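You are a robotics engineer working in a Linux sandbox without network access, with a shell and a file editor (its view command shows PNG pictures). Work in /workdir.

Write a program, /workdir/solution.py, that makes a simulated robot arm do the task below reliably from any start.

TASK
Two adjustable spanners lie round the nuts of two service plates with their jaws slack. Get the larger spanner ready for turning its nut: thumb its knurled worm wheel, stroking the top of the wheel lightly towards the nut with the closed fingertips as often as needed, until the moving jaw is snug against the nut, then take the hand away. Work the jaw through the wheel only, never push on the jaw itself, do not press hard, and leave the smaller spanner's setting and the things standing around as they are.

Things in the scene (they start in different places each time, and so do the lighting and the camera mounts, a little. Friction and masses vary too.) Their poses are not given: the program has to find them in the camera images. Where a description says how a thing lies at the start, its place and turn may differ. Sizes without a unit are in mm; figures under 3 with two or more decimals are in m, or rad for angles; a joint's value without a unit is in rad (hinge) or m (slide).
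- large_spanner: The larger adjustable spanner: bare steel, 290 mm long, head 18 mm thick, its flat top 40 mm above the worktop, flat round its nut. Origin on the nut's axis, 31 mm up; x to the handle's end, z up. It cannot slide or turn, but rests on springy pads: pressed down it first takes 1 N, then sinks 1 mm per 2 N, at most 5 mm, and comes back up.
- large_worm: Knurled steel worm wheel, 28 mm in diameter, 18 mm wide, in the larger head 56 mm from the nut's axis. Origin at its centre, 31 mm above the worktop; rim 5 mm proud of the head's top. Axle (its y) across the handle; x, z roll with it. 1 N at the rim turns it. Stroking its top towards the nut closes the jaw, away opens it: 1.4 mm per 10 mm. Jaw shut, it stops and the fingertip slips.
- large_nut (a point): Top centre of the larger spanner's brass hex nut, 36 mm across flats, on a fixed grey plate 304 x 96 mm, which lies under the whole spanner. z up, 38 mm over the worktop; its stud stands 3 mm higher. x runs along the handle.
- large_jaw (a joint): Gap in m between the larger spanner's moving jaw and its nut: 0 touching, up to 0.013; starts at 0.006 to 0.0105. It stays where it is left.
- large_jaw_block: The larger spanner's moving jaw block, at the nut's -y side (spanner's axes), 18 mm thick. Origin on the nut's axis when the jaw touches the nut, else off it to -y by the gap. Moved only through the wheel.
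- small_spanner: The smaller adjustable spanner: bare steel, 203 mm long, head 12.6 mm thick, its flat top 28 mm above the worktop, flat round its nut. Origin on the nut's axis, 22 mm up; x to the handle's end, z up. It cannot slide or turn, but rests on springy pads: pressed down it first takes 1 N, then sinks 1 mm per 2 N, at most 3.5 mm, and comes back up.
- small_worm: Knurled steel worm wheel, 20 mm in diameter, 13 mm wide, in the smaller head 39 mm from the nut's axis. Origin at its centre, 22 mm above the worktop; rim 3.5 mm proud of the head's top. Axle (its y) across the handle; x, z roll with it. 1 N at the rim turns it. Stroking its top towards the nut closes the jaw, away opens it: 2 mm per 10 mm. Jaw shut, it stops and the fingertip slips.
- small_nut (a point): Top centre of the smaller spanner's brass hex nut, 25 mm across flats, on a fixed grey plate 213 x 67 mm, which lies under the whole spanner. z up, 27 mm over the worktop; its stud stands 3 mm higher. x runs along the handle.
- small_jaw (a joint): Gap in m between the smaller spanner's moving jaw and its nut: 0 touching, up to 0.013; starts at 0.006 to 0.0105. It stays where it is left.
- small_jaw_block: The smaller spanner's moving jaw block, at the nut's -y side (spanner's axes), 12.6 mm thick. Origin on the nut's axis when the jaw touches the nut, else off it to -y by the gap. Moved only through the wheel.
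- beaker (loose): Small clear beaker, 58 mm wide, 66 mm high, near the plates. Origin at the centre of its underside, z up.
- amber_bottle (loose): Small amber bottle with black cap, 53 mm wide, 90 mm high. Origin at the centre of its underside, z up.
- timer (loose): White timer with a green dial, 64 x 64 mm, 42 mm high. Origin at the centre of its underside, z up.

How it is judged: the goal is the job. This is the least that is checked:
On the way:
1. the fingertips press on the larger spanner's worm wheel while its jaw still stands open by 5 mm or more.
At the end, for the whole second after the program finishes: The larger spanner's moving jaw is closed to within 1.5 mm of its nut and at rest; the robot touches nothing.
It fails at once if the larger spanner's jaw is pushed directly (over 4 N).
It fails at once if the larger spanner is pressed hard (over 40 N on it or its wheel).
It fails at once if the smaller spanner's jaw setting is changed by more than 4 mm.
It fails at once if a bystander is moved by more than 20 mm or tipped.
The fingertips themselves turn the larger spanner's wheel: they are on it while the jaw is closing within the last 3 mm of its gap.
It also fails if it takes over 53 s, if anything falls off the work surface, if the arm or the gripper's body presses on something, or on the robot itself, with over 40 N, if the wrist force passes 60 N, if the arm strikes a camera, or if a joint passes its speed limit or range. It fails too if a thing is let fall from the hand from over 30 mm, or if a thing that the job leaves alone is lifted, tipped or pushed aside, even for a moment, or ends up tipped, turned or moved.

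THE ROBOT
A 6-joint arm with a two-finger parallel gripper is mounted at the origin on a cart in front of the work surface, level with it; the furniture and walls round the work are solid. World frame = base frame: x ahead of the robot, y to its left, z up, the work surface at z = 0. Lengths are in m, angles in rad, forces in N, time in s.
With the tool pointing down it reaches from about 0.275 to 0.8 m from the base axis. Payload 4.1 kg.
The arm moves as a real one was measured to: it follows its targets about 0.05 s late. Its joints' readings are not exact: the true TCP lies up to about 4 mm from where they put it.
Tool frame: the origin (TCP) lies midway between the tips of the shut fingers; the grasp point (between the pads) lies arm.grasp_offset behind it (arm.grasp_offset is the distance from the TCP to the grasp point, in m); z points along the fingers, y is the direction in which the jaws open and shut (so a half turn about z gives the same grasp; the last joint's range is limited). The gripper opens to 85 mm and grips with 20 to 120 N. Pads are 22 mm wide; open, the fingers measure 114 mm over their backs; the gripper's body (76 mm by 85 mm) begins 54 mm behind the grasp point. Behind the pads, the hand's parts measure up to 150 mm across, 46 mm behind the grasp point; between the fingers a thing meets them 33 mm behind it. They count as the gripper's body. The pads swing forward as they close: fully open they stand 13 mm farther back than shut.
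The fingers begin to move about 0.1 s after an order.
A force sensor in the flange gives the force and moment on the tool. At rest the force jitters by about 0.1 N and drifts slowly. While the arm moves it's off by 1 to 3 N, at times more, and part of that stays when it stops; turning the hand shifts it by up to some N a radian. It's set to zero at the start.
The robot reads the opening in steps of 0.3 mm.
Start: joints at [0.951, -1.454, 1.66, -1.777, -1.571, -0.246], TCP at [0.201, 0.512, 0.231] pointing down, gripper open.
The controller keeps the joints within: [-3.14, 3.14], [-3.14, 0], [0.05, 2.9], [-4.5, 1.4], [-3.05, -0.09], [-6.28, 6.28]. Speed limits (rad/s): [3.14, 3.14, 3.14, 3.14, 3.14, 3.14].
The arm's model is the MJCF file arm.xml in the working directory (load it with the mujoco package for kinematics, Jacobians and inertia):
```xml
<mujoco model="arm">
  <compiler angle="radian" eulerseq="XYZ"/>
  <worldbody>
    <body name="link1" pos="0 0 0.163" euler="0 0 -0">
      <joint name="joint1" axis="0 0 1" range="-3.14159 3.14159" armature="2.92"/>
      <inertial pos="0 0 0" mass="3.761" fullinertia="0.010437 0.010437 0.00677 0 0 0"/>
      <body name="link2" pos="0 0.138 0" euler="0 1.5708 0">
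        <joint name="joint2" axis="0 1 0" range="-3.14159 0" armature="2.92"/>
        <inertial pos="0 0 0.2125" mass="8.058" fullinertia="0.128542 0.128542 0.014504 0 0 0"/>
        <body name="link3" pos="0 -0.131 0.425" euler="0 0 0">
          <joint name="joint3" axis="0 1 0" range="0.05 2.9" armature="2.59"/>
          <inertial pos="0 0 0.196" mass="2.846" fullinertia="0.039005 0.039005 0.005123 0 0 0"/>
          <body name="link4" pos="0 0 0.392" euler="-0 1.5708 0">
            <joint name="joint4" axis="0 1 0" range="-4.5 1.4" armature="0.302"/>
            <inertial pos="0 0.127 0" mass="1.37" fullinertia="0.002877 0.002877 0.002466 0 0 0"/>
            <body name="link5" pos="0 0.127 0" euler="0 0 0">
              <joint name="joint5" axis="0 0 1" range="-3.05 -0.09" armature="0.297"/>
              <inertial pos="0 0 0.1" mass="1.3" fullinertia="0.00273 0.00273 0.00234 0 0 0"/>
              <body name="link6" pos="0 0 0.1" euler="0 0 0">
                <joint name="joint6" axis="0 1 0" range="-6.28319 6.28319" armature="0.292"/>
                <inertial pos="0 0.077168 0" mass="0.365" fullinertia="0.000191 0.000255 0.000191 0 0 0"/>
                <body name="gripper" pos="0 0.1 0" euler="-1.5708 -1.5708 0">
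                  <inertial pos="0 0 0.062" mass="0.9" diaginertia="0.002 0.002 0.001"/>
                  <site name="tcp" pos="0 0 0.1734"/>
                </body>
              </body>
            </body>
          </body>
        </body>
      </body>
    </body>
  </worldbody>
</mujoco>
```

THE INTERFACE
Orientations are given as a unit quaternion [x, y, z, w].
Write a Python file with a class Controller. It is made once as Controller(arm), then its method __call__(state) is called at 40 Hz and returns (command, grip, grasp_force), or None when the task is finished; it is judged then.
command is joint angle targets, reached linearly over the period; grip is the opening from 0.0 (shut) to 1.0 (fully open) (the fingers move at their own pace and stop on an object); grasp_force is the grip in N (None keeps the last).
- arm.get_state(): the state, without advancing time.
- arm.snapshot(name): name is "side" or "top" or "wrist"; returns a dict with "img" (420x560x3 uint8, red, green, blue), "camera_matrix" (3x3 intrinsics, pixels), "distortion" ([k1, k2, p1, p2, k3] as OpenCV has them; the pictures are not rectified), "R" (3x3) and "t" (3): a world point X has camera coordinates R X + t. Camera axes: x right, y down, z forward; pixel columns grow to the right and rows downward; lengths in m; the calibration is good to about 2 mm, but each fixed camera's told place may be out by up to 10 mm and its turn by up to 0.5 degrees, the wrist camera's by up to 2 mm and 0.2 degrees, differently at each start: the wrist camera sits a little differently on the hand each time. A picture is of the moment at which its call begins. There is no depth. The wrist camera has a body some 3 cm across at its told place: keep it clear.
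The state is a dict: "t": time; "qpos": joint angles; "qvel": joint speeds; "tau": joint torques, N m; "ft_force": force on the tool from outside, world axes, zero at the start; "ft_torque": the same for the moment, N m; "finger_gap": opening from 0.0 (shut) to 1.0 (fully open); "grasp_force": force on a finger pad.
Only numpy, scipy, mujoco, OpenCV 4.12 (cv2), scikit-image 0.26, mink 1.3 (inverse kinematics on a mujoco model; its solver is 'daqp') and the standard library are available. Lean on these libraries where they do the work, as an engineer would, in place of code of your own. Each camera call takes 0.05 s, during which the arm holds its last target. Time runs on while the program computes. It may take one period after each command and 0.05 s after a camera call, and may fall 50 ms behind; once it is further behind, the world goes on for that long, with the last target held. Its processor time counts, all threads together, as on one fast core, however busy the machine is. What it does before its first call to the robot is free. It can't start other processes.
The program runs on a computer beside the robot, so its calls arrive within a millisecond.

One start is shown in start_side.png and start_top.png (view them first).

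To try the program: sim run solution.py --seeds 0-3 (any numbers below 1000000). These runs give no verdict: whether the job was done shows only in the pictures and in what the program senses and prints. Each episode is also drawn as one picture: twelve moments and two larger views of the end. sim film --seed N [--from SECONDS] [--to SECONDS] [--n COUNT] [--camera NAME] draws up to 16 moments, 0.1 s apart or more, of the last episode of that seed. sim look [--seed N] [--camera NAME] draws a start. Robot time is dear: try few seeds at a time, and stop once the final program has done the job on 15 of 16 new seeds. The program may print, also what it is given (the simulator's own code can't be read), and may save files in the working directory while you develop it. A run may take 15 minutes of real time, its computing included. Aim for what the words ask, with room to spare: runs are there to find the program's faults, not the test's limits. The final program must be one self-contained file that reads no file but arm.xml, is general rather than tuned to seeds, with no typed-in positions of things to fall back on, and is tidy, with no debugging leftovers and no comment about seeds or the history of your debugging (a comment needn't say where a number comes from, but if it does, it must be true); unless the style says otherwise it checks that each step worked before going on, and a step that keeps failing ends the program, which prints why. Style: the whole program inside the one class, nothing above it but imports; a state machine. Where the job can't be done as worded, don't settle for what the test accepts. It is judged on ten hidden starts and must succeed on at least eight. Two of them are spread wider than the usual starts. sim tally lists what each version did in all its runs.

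View /workdir/start_side.png

View /workdir/start_top.png

```bash
cd /workdir; ls -la; sim --help; cat arm.xml | head -5; nproc; python -V
```

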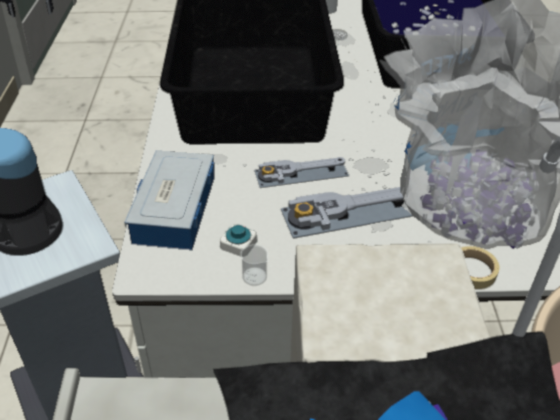

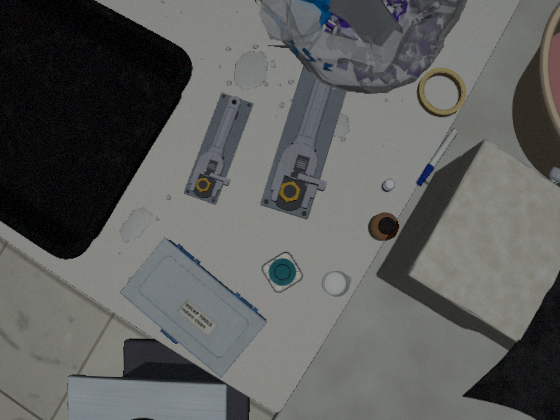

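```text
total 648
drwxr-xr-x  3 agent agent   4096 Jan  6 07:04 .
drwxr-xr-x 23 root  root    4096 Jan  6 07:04 ..
-rw-r--r--  1 agent agent   1908 Jan  1  1970 arm.xml
drwxr-xr-x  2 agent agent   4096 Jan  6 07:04 pics
-rw-r--r--  1 agent agent 259783 Jan  1  1970 start_side.png
-rw-r--r--  1 agent agent 383575 Jan  1  1970 start_top.png
usage: sim [-h] {run,look,film,tally} ...

positional arguments:
  {run,look,film,tally}

options:
  -h, --help            show this help message and exit
<mujoco model="arm">
  <compiler angle="radian" eulerseq="XYZ"/>
  <worldbody>
    <body name="link1" pos="0 0 0.163" euler="0 0 -0">
      <joint name="joint1" axis="0 0 1" range="-3.14159 3.14159" armature="2.92"/>
4
Python 3.13.15
```

```bash
cd /workdir; sim run --help; sim look --help; sim film --help; for s in 1 2 3 4 5 6; do sim look --seed $s; done; ls pics
```

```text
usage: sim run [-h] [--seeds SEEDS] [--film] program

positional arguments:
  program

options:
  -h, --help     show this help message and exit
  --seeds SEEDS
  --film
usage: sim look [-h] [--seed SEED] [--camera CAMERA]

options:
  -h, --help       show this help message and exit
  --seed SEED
  --camera CAMERA
usage: sim film [-h] [--seed SEED] [--from START] [--to STOP] [--n N]
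                [--camera CAMERA]

options:
  -h, --help       show this help message and exit
  --seed SEED
  --from START
  --to STOP
  --n N
  --camera CAMERA
picture: /workdir/pics/look_1.png
picture: /workdir/pics/look_2.png
picture: /workdir/pics/look_3.png
picture: /workdir/pics/look_4.png
picture: /workdir/pics/look_5.png
picture: /workdir/pics/look_6.png
look_1.png
look_2.png
look_3.png
look_4.png
look_5.png
look_6.png
```

```bash
cd /workdir; python -c "
import cv2,numpy as np
ims=[cv2.imread(f'pics/look_{i}.png') for i in range(1,7)]
print(ims[0].shape)
cv2.imwrite('m.png',np.vstack([np.hstack(ims[i:i+2]) for i in (0,2,4)]))"
```

View /workdir/m.png

```text
(420, 560, 3)
```

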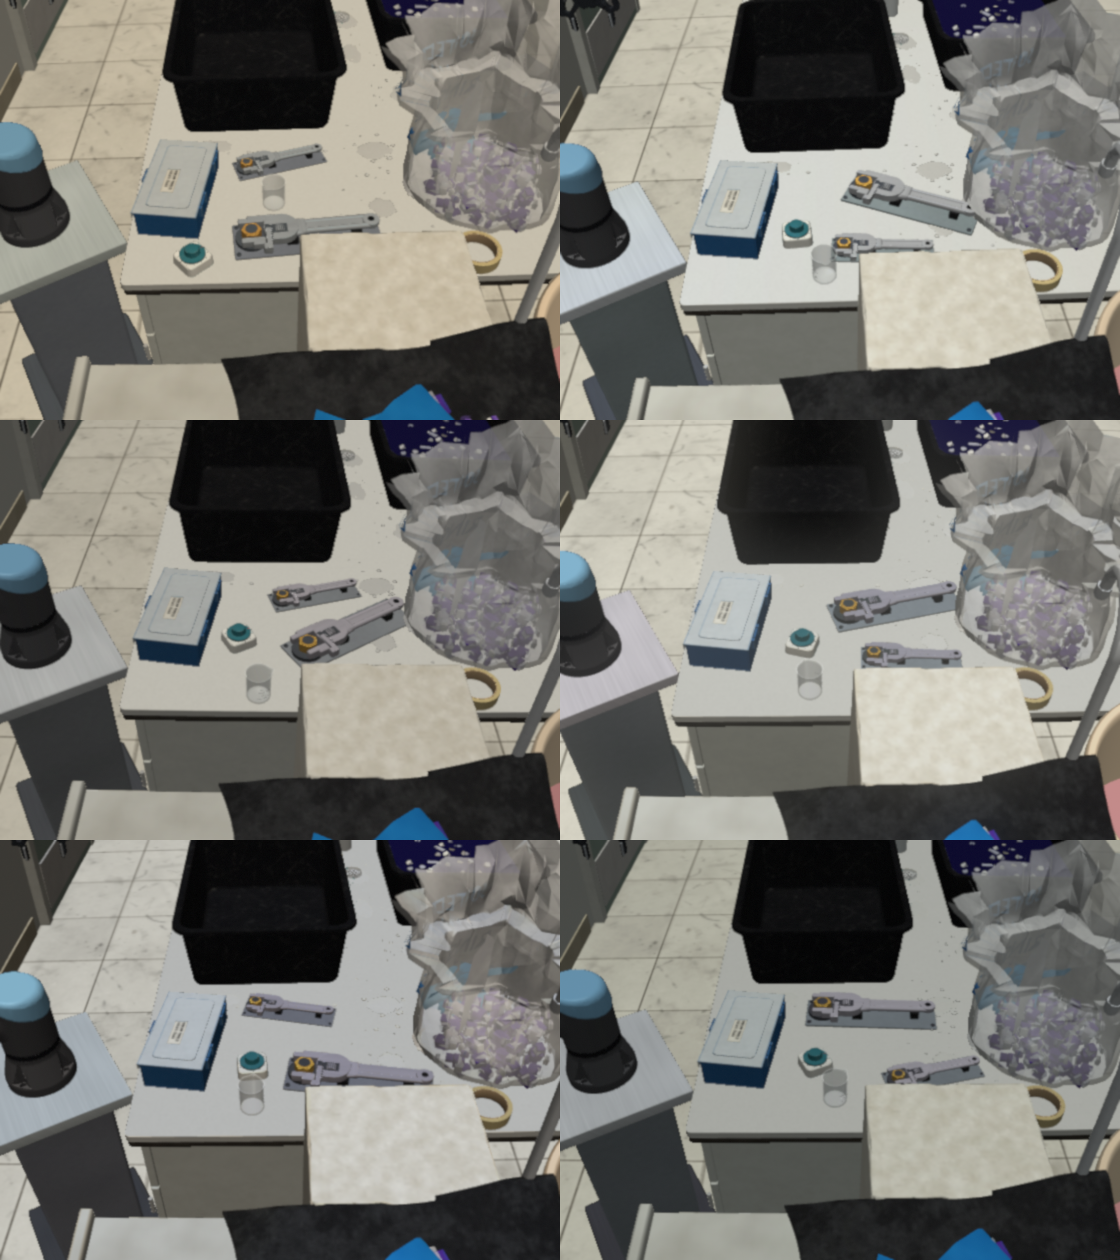

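```bash
cd /workdir; for s in 1 2 3 4 5 6 7 8 9 10 11 12; do sim look --seed $s --camera top; done; ls pics; mkdir -p d
cat > probe.py <<'E'
import numpy as np, pickle, time
class Controller:
    def __init__(s,arm):
        s.arm=arm
        np.set_printoptions(precision=4,suppress=True)
        print(arm.grasp_offset,[a for a in dir(arm) if a[0]!='_'])
        print(arm.get_state())
        o={}
        for n in ('side','top','wrist'):
            d=arm.snapshot(n); o[n]=d
            print(n,d['camera_matrix'],d['distortion'],d['R'],-d['R'].T@d['t'])
        o['st']=arm.get_state()
        pickle.dump(o,open('d/probe.pkl','wb'))
    def __call__(s,st): return None
E
sim run probe.py --seeds 0
```

```text
picture: /workdir/pics/look_7.png
picture: /workdir/pics/look_8.png
picture: /workdir/pics/look_9.png
picture: /workdir/pics/look_10.png
picture: /workdir/pics/look_11.png
picture: /workdir/pics/look_12.png
picture: /workdir/pics/look_13.png
picture: /workdir/pics/look_14.png
picture: /workdir/pics/look_15.png
picture: /workdir/pics/look_16.png
picture: /workdir/pics/look_17.png
picture: /workdir/pics/look_18.png
look_1.png
look_10.png
look_11.png
look_12.png
look_13.png
look_14.png
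look_15.png
look_16.png
look_17.png
look_18.png
look_2.png
look_3.png
look_4.png
look_5.png
look_6.png
look_7.png
look_8.png
look_9.png
seed 0: ran (1.45 s)
  peaks (forces smoothed over 0.04 s; joint_speed as a share of its limit): {'wrist_N': 0.02, 'joint_speed': 0.0}
  printed:
    0.0187 ['MotionError', 'get_state', 'grasp_offset', 'snapshot']
    {'t': 0.0, 'qpos': array([ 0.9509, -1.4535,  1.66  , -1.7773, -1.5708, -0.2461]), 'qvel': array([ 0.0022, -0.0011, -0.0037, -0.0015, -0.003 , -0.0001]), 'tau': array([  0.0388, -27.8687, -22.6522,  -2.5567,  -0.0045,   0.019 ]), 'ft_force': array([0., 0., 0.]), 'ft_torque': array([-0.0001, -0.0007,  0.0004]), 'grasp_force': 0.0, 'finger_gap': 1.001463700234192}
    side [[641.931    0.     276.2299]
     [  0.     641.931  208.3456]
     [  0.       0.       1.    ]] [-0.1193  0.      0.      0.      0.    ] [[ 0.8433 -0.537  -0.0218]
     [-0.3703 -0.5511 -0.7478]
     [ 0.3896  0.6387 -0.6636]] [-0.0718 -1.1068  0.9225]
    top [[722.1261   0.     274.8389]
     [  0.     722.1261 218.4795]
     [  0.       0.       1.    ]] [-0.3044  0.      0.      0.      0.    ] [[-0.0002 -1.      0.0012]
     [-0.9984  0.0001 -0.0564]
     [ 0.0564 -0.0012 -0.9984]] [ 0.387  -0.2416  1.3697]
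    wrist [[360.8874   0.     283.9133]
     [  0.     360.8874 211.5256]
     [  0.       0.       1.    ]] [0.0333 0.     0.     0.     0.    ] [[ 0.931  -0.365  -0.0006]
     [-0.3474 -0.8867  0.305 ]
     [-0.1118 -0.2838 -0.9523]] [0.234  0.5842 0.3735]
1 run
```

```bash
cd /workdir; python -c "
import cv2,numpy as np,pickle
ims=[cv2.imread(f'pics/look_{i}.png') for i in range(7,19)]
cv2.imwrite('m.png',np.vstack([np.hstack(ims[i:i+3]) for i in (0,3,6,9)]))
o=pickle.load(open('d/probe.pkl','rb'))
cv2.imwrite('w.png',o['wrist']['img'][...,::-1])
import mujoco
m=mujoco.MjModel.from_xml_path('arm.xml');d=mujoco.MjData(m);d.qpos[:]=o['st']['qpos'];mujoco.mj_forward(m,d)
R=d.site_xmat[0].reshape(3,3);p=d.site_xpos[0];w=o['wrist']
print(R,p,R.T@(-w['R'].T@w['t']-p),R.T@w['R'].T)
"
```

View /workdir/m.png

View /workdir/w.png

```text
[[ 3.65148817e-01  9.30949161e-01  4.27540009e-06]
 [ 9.30949161e-01 -3.65148817e-01 -6.46497820e-06]
 [-4.45740875e-06  6.34085927e-06 -1.00000000e+00]] [0.20081598 0.51200966 0.23130534] [ 0.07933654  0.0045765  -0.14218171] [[ 1.93323575e-04 -9.52340160e-01 -3.05038002e-01]
 [ 9.99999826e-01  3.54305093e-04 -4.72385168e-04]
 [ 5.57947885e-04 -3.05037858e-01  9.52340062e-01]]
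```

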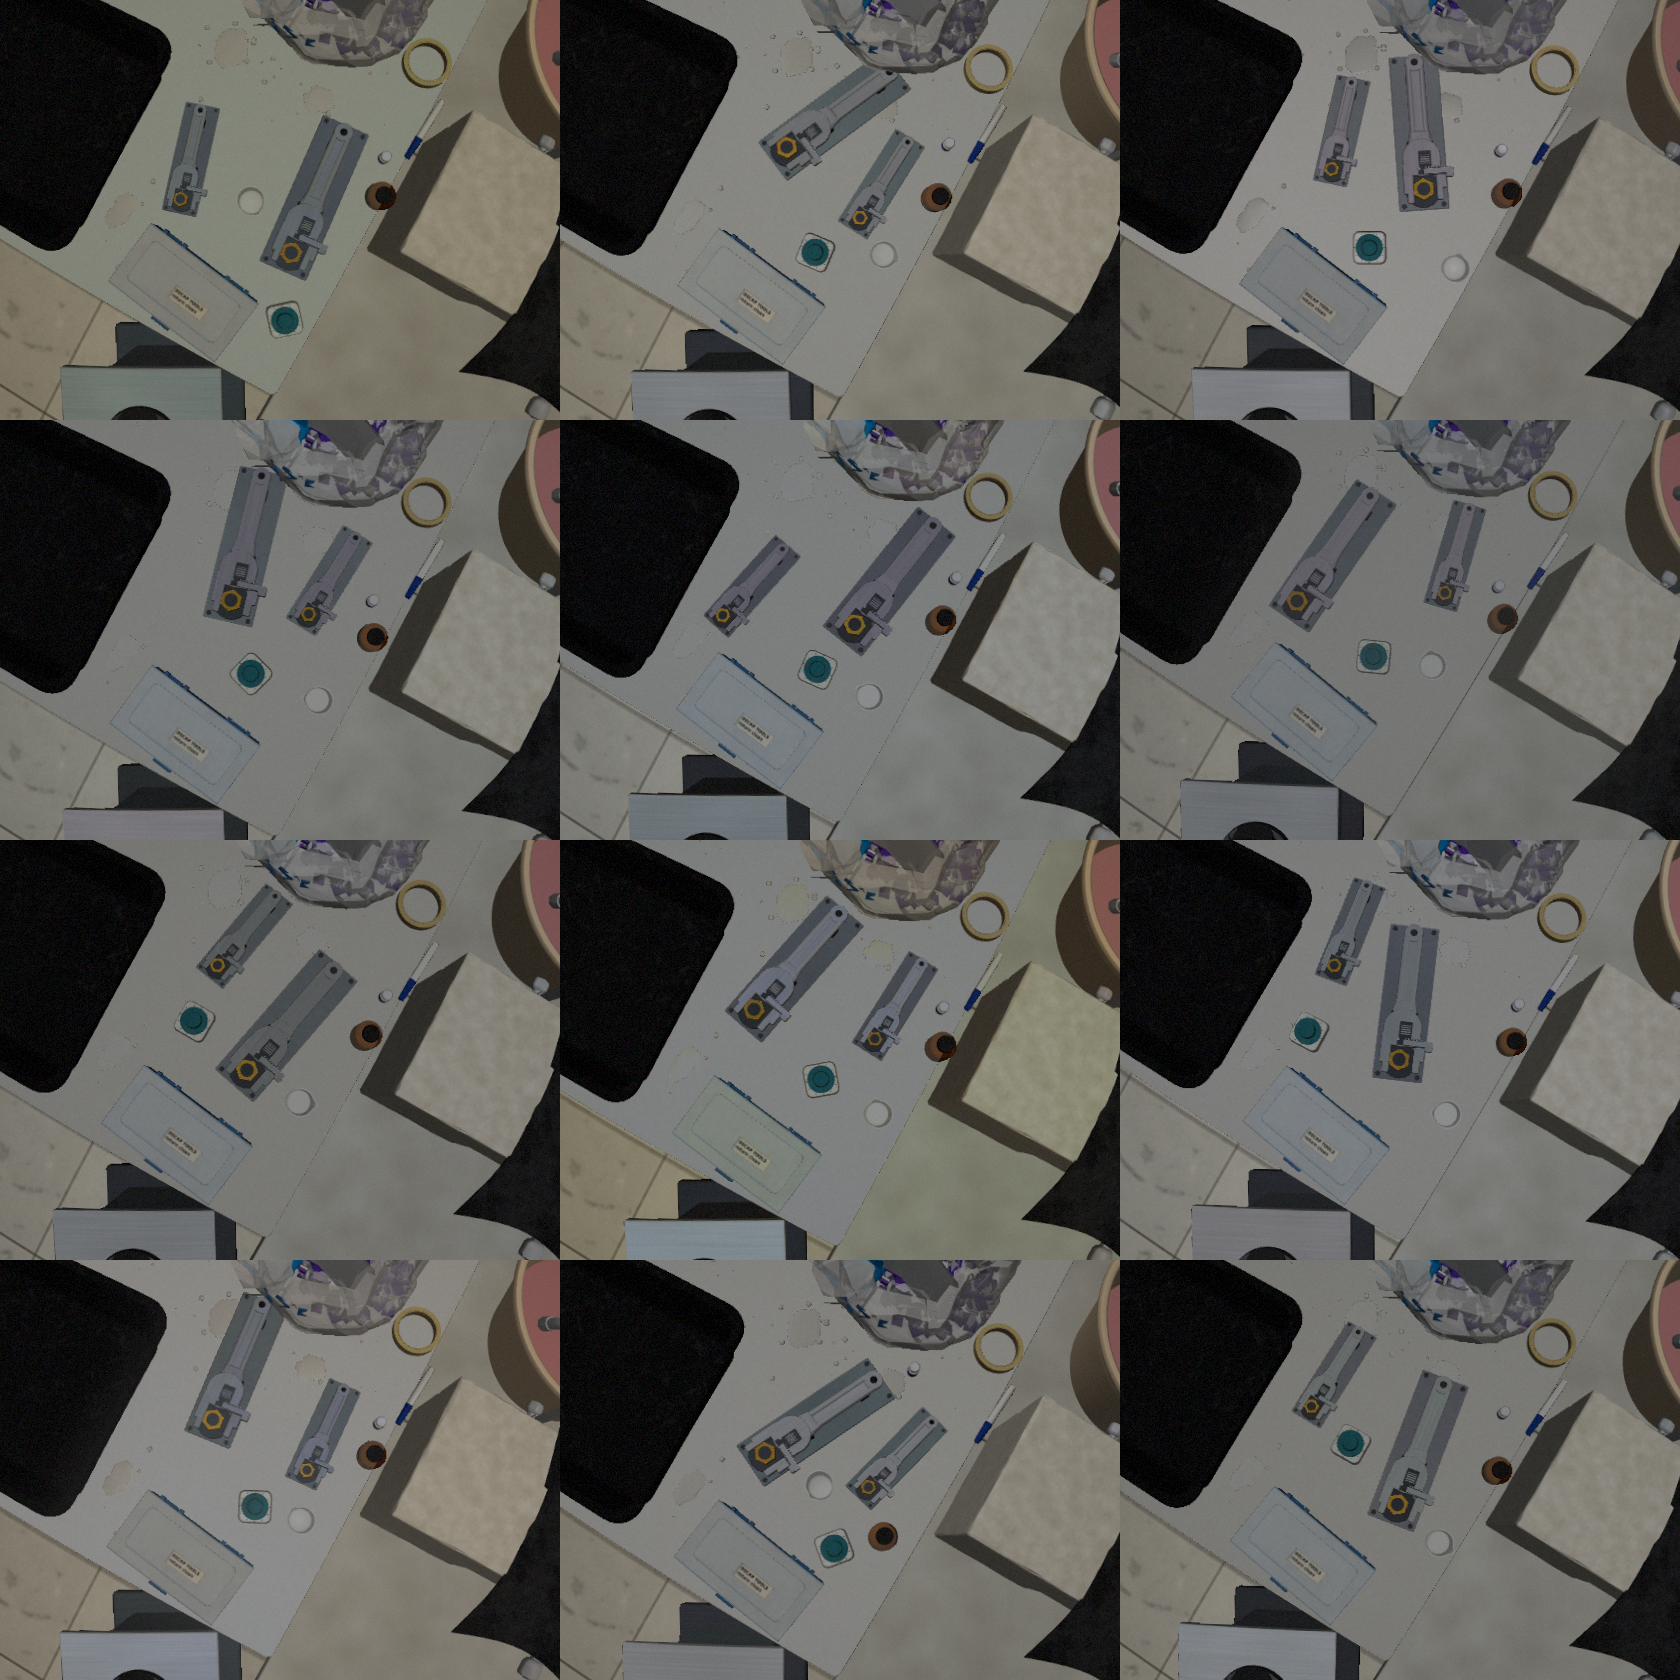

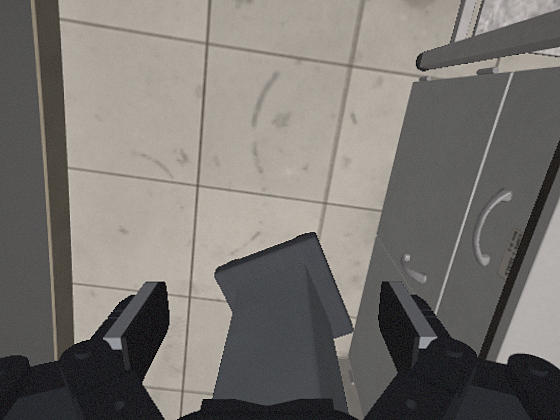

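```bash
cd /workdir; python -c "
import cv2,numpy as np,pickle
o=pickle.load(open('d/probe.pkl','rb'))
ims=[]
for n in ('side','top'):
    im=cv2.resize(o[n]['img'][...,::-1],None,fx=2,fy=2,interpolation=cv2.INTER_CUBIC)
    im=(255*(im/255.)**0.6).astype(np.uint8)
    ims.append(im)
cv2.imwrite('m.png',np.vstack(ims))
"
```

View /workdir/m.png

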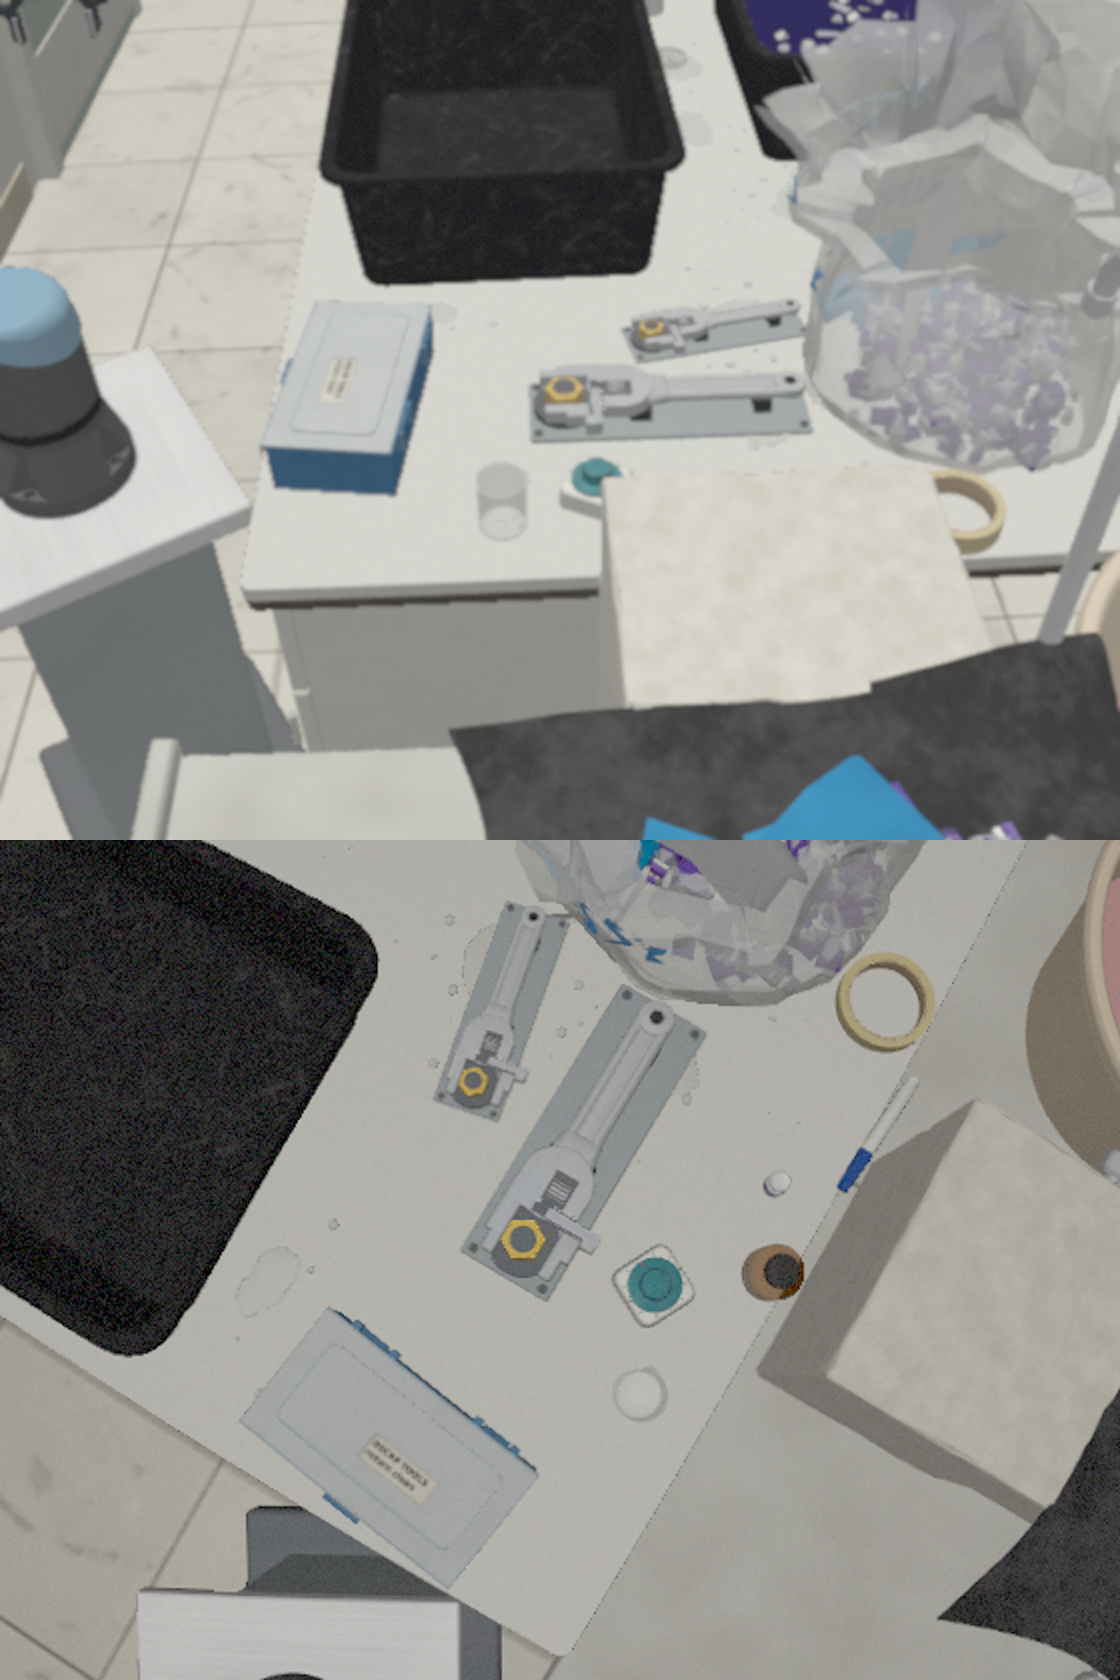

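```bash
cd /workdir; cat > u.py <<'E'
import cv2,numpy as np,pickle
np.set_printoptions(precision=4,suppress=True,linewidth=160)
def ray(c,uv):
    n=cv2.undistortPointsIter(np.array([[uv]],float),c['camera_matrix'],np.array(c['distortion']),None,None,(3,50,1e-9))[0,0]
    d=c['R'].T@np.r_[n,1]; return -c['R'].T@c['t'],d/np.linalg.norm(d)
def tri(rs):
    A=sum(np.eye(3)-np.outer(d,d) for o,d in rs);b=sum((np.eye(3)-np.outer(d,d))@o for o,d in rs)
    return np.linalg.solve(A,b)
def rect(c,ctr,yaw,z,xr,yr,res):
    xs=np.arange(xr[0],xr[1],res);ys=np.arange(yr[1],yr[0],-res)
    X,Y=np.meshgrid(xs,ys);co,s=np.cos(yaw),np.sin(yaw)
    P=np.stack([ctr[0]+co*X-s*Y,ctr[1]+s*X+co*Y,0*X+z],-1).reshape(-1,3)
    uv=cv2.projectPoints(P,cv2.Rodrigues(c['R'])[0],c['t'],c['camera_matrix'],np.array(c['distortion']))[0].reshape(*X.shape,2).astype(np.float32)
    return cv2.remap(c['img'],uv[...,0],uv[...,1],cv2.INTER_CUBIC)
E
python -c "
from u import *
o=pickle.load(open('d/probe.pkl','rb'))
for n,a,b in [('bin',(675,160),(372,950)),('bin2',(330,172),(140,1352)),('box',(603,480),(830,1375)),('box2',(925,467),(978,1102)),('nut',(563,388),(522,1240)),('bag',(760,105),(520,850)),('tool',(400,452),(537,1472))]:
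    print(n,tri([ray(o['side'],np.array(a)/2),ray(o['top'],(np.array(b)-[0,840])/2)]))
"
```

```text
bin [ 0.732  -0.0869  0.1683]
bin2 [0.3867 0.1069 0.1737]
box [ 0.3674 -0.4757  0.1699]
box2 [ 0.6038 -0.6126  0.1676]
nut [ 0.4927 -0.2149  0.0277]
bag [ 0.7648 -0.2085  0.2875]
tool [ 0.2835 -0.2316  0.0547]
```

```bash
cd /workdir; cat > t1.py <<'E'
from u import *
o=pickle.load(open('d/probe.pkl','rb'))
ims=[cv2.imread(f'pics/look_{i}.png')[...,::-1] for i in range(7,19)]+[cv2.imread('start_top.png')[...,::-1],o['top']['img']]
for im in ims:
    c=dict(o['top'],img=np.ascontiguousarray(im))
    v=rect(c,(0,0),0,0.038,(0.15,0.85),(-0.65,0.2),0.001)
    f=v.astype(np.float32)
    f=f/np.median(f.reshape(-1,3),0)
    hsv=cv2.cvtColor(f,cv2.COLOR_RGB2HSV)
    m=((hsv[...,0]>25)&(hsv[...,0]<60)&(hsv[...,1]>0.4)&(hsv[...,2]>0.45)).astype(np.uint8)
    cs,_=cv2.findContours(m,cv2.RETR_EXTERNAL,cv2.CHAIN_APPROX_NONE)
    out=[]
    for k in cs:
        h=cv2.convexHull(k);a=cv2.contourArea(h)
        if a>150:
            mm=np.zeros_like(m);cv2.drawContours(mm,[k],-1,1,-1);mm=(mm&m)>0
            out.append((int(a),round(mm.sum()/a,2),np.median(hsv[mm],0).round(2).tolist().__repr__()[:0],[round(float(x),2) for x in np.median(hsv[mm],0)]))
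    print(out)
E
python t1.py
```

```text
[(1194, np.float64(0.48), '', [27.59, 0.49, 0.64]), (1105, np.float64(0.58), '', [40.26, 0.68, 0.92]), (558, np.float64(0.59), '', [40.65, 0.69, 0.86])]
[(535, np.float64(0.64), '', [40.4, 0.68, 0.97]), (1141, np.float64(0.63), '', [40.26, 0.71, 0.99])]
[(238, np.float64(0.61), '', [26.6, 0.5, 0.72]), (180, np.float64(0.56), '', [26.68, 0.5, 0.7]), (1118, np.float64(0.61), '', [40.46, 0.71, 1.02]), (546, np.float64(0.64), '', [40.09, 0.67, 0.93])]
[(295, np.float64(0.4), '', [26.66, 0.57, 0.69]), (895, np.float64(0.36), '', [26.45, 0.56, 0.7]), (550, np.float64(0.65), '', [41.09, 0.72, 0.86]), (1168, np.float64(0.63), '', [41.33, 0.74, 0.88])]
[(613, np.float64(0.29), '', [35.08, 0.43, 0.67]), (223, np.float64(0.47), '', [26.09, 0.58, 0.7]), (1112, np.float64(0.63), '', [41.29, 0.73, 0.99]), (558, np.float64(0.67), '', [40.93, 0.7, 0.92])]
[(506, np.float64(0.57), '', [39.24, 0.57, 0.87]), (1103, np.float64(0.59), '', [39.62, 0.61, 0.88])]
[(198, np.float64(0.67), '', [26.56, 0.56, 0.71]), (588, np.float64(0.48), '', [26.47, 0.57, 0.7]), (1167, np.float64(0.62), '', [42.25, 0.71, 0.99]), (598, np.float64(0.67), '', [41.98, 0.69, 0.91])]
[(529, np.float64(0.61), '', [40.23, 0.68, 0.82]), (1143, np.float64(0.61), '', [40.59, 0.7, 0.85])]
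[(310, np.float64(0.65), '', [26.39, 0.54, 0.67]), (1109, np.float64(0.61), '', [41.33, 0.71, 0.89]), (545, np.float64(0.66), '', [41.2, 0.68, 0.83])]
[(224, np.float64(0.47), '', [26.2, 0.47, 0.67]), (498, np.float64(0.58), '', [41.76, 0.6, 1.03]), (1109, np.float64(0.59), '', [41.26, 0.61, 1.05])]
[(312, np.float64(0.54), '', [26.16, 0.55, 0.73]), (213, np.float64(0.59), '', [26.37, 0.53, 0.7]), (553, np.float64(0.63), '', [41.61, 0.7, 0.89]), (1167, np.float64(0.61), '', [41.48, 0.73, 0.93])]
[(179, np.float64(0.67), '', [26.66, 0.57, 0.69]), (210, np.float64(0.71), '', [27.33, 0.54, 0.65]), (309, np.float64(0.57), '', [27.13, 0.53, 0.66]), (1100, np.float64(0.62), '', [38.53, 0.71, 1.02]), (549, np.float64(0.68), '', [38.49, 0.69, 0.92])]
[(453, np.float64(0.36), '', [26.2, 0.52, 0.7]), (1106, np.float64(0.62), '', [40.52, 0.74, 1.0]), (547, np.float64(0.66), '', [40.18, 0.71, 0.91])]
[(270, np.float64(0.53), '', [42.42, 0.41, 0.98]), (284, np.float64(0.58), '', [26.66, 0.51, 0.71]), (997, np.float64(0.34), '', [26.5, 0.52, 0.71]), (1151, np.float64(0.62), '', [42.01, 0.71, 1.18]), (594, np.float64(0.68), '', [41.28, 0.68, 1.02])]
```

```bash
cd /workdir; cat > probe.py <<'E'
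import numpy as np, pickle, cv2, mujoco, mink
from scipy.spatial.transform import Rotation
class Controller:
    def __init__(s,arm):
        s.m=mujoco.MjModel.from_xml_path('arm.xml'); s.c=mink.Configuration(s.m)
        s.task=mink.FrameTask('tcp','site',1.0,1.0)
        s.arm=arm; s.g=s.run(); s.o={}
    def rect(s,c,ctr,yaw,z,xr,yr,res):
        xs=np.arange(xr[0],xr[1],res);ys=np.arange(yr[0],yr[1],res)
        X,Y=np.meshgrid(xs,ys);co,sn=np.cos(yaw),np.sin(yaw)
        P=np.stack([ctr[0]+co*X-sn*Y,ctr[1]+sn*X+co*Y,0*X+z],-1)@c['R'].T+c['t']
        n=P[...,:2]/P[...,2:]; n*=(1+c['distortion'][0]*(n**2).sum(-1))[...,None]
        K=c['camera_matrix'];uv=(n*K[0,0]+K[:2,2]).astype(np.float32)
        return cv2.remap(c['img'],uv[...,0],uv[...,1],cv2.INTER_LINEAR)
    def ik(s,p,yaw,q):
        R=Rotation.from_euler('xz',[np.pi,yaw]).as_matrix()
        s.task.set_target(mink.SE3.from_rotation_and_translation(mink.SO3.from_matrix(R),p))
        s.c.update(q)
        for i in range(3):
            s.c.integrate_inplace(mink.solve_ik(s.c,[s.task],1.0,'daqp',limits=[]),1.0)
        return s.c.q.copy()
    def move(s,p,yaw,T):
        p0,y0=s.p,s.yaw;n=int(T*40)
        for i in range(1,n+1):
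            u=i/n;u=u**3*(10-15*u+6*u*u)
            s.p=p0+u*(p-p0);s.yaw=y0+u*(yaw-y0);s.q=s.ik(s.p,s.yaw,s.q);yield
        for i in range(12): yield
    def run(s):
        c=s.arm.snapshot('top');s.o['top']=c
        v=s.rect(c,(0,0),0,0.038,(0.15,0.85),(-0.65,0.2),0.001).astype(np.float32)
        hsv=cv2.cvtColor(v/np.median(v[::4,::4].reshape(-1,3),0),cv2.COLOR_RGB2HSV)
        m=((hsv[...,0]>33)&(hsv[...,0]<52)&(hsv[...,1]>0.45)&(hsv[...,2]>0.5)).astype(np.uint8)
        cs,_=cv2.findContours(m,cv2.RETR_EXTERNAL,cv2.CHAIN_APPROX_NONE)
        k=min(cs,key=lambda k:abs(cv2.contourArea(k)-1122));M=cv2.moments(k)
        nut=np.array([0.15+M['m10']/M['m00']/1e3,-0.65+M['m01']/M['m00']/1e3])
        sc=[]
        A=np.radians(np.arange(-180,180,3))
        for a in A:
            g=s.rect(c,nut,a,0.01,(0.03,0.22),(-0.06,0.0601),0.004).mean((1,2))
            sc.append(g[[0,1,-1,-2]].mean()-g[[4,5,6,-5,-6,-7]].mean())
        a=A[np.argmax(sc)];print(nut,a,max(sc))
        s.o['nut']=nut;s.o['a']=a
        s.q=s.st['qpos'].copy();s.c.update(s.q);T=s.c.get_transform_frame_to_world('tcp','site')
        s.p=T.translation();R=T.rotation().as_matrix();s.yaw=np.arctan2(R[1,0],R[0,0])
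        yield from s.move(np.r_[s.p[:2],0.3],s.yaw,0.6)
        w=nut+0.056*np.array([np.cos(a),np.sin(a)])
        yield from s.move(np.r_[w,0.3],a+np.pi,3)
        for z in (0.2,0.12,0.07):
            yield from s.move(np.r_[w,z],a+np.pi,1)
            s.o[z]=s.arm.snapshot('wrist');s.o[z]['st']=s.st;s.o[z]['p']=s.p;print(s.q,s.st['ft_force'])
        pickle.dump(s.o,open('d/p_%d.pkl'%int(nut[0]*1e4),'wb'))
    def __call__(s,st):
        s.st=st
        try: next(s.g)
        except StopIteration: return None
        return s.q,0.0,40
E
sim run probe.py --seeds 0-2; ls d pics
```

```text
seed 0: ran (9.6 s)
  peaks (forces smoothed over 0.04 s; joint_speed as a share of its limit): {'wrist_N': 1.35, 'joint_speed': 0.69}
  printed:
    [ 0.49768174 -0.21775316] -0.5235987755982988 37.65335648148148
    [-0.64845716 -1.32095891  1.58261587 -1.8324611  -1.57079997 -3.26644737] [-5.60152691 -3.2526697   0.46980726]
    [-0.64845716 -1.25442346  1.71293767 -2.02931835 -1.57079997 -3.26644737] [-5.93043514 -3.08835052  0.32892807]
    [-0.64845716 -1.1951234   1.77553146 -2.15121219 -1.57079997 -3.26644737] [-5.41738788 -3.1250872   0.44506337]
seed 1: ran (9.6 s)
  peaks (forces smoothed over 0.04 s; joint_speed as a share of its limit): {'wrist_N': 1.35, 'joint_speed': 0.83}
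  printed:
    [ 0.36188364 -0.28383155] -0.4188790204786391 51.40451388888887
    [-0.90210091 -1.51994616  1.81515771 -1.86601693 -1.57079958 -3.62481087] [0.75204043 4.8699981  0.38283381]
    [-0.90210091 -1.44248417  1.95172268 -2.08004389 -1.57079958 -3.62481087] [0.9689477  4.79306621 0.20363334]
    [-0.90210091 -1.37223821  2.01908639 -2.21765356 -1.57079958 -3.62481087] [0.97381847 4.26672269 0.23699265]
seed 2: ran (9.6 s)
  peaks (forces smoothed over 0.04 s; joint_speed as a share of its limit): {'wrist_N': 1.35, 'joint_speed': 0.57}
  printed:
    [ 0.58675667 -0.16693578] -0.9424777960769379 40.75752314814815
    [-0.53601238 -1.18920339  1.40523891 -1.78683774 -1.5707997  -2.73512356] [-0.24615062  0.72825723  0.25586857]
    [-0.53601238 -1.131444    1.53583106 -1.97518928 -1.5707997  -2.73512356] [-0.0054697   0.98926408  0.03775026]
    [-0.53601238 -1.07905975  1.59748605 -2.08922852 -1.5707997  -2.73512356] [-0.08583204  0.92281571  0.35872531]
seed 0 drawn, picture: /workdir/pics/film_4_0.png
seed 1 drawn, picture: /workdir/pics/film_4_1.png
seed 2 drawn, picture: /workdir/pics/film_4_2.png
3 run
d:
p_3618.pkl
p_4976.pkl
p_5867.pkl
probe.pkl

pics:
film_4_0.png
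film_4_1.png
film_4_2.png
look_1.png
look_10.png
look_11.png
look_12.png
look_13.png
look_14.png
look_15.png
look_16.png
look_17.png
look_18.png
look_2.png
look_3.png
look_4.png
look_5.png
look_6.png
look_7.png
look_8.png
look_9.png
```

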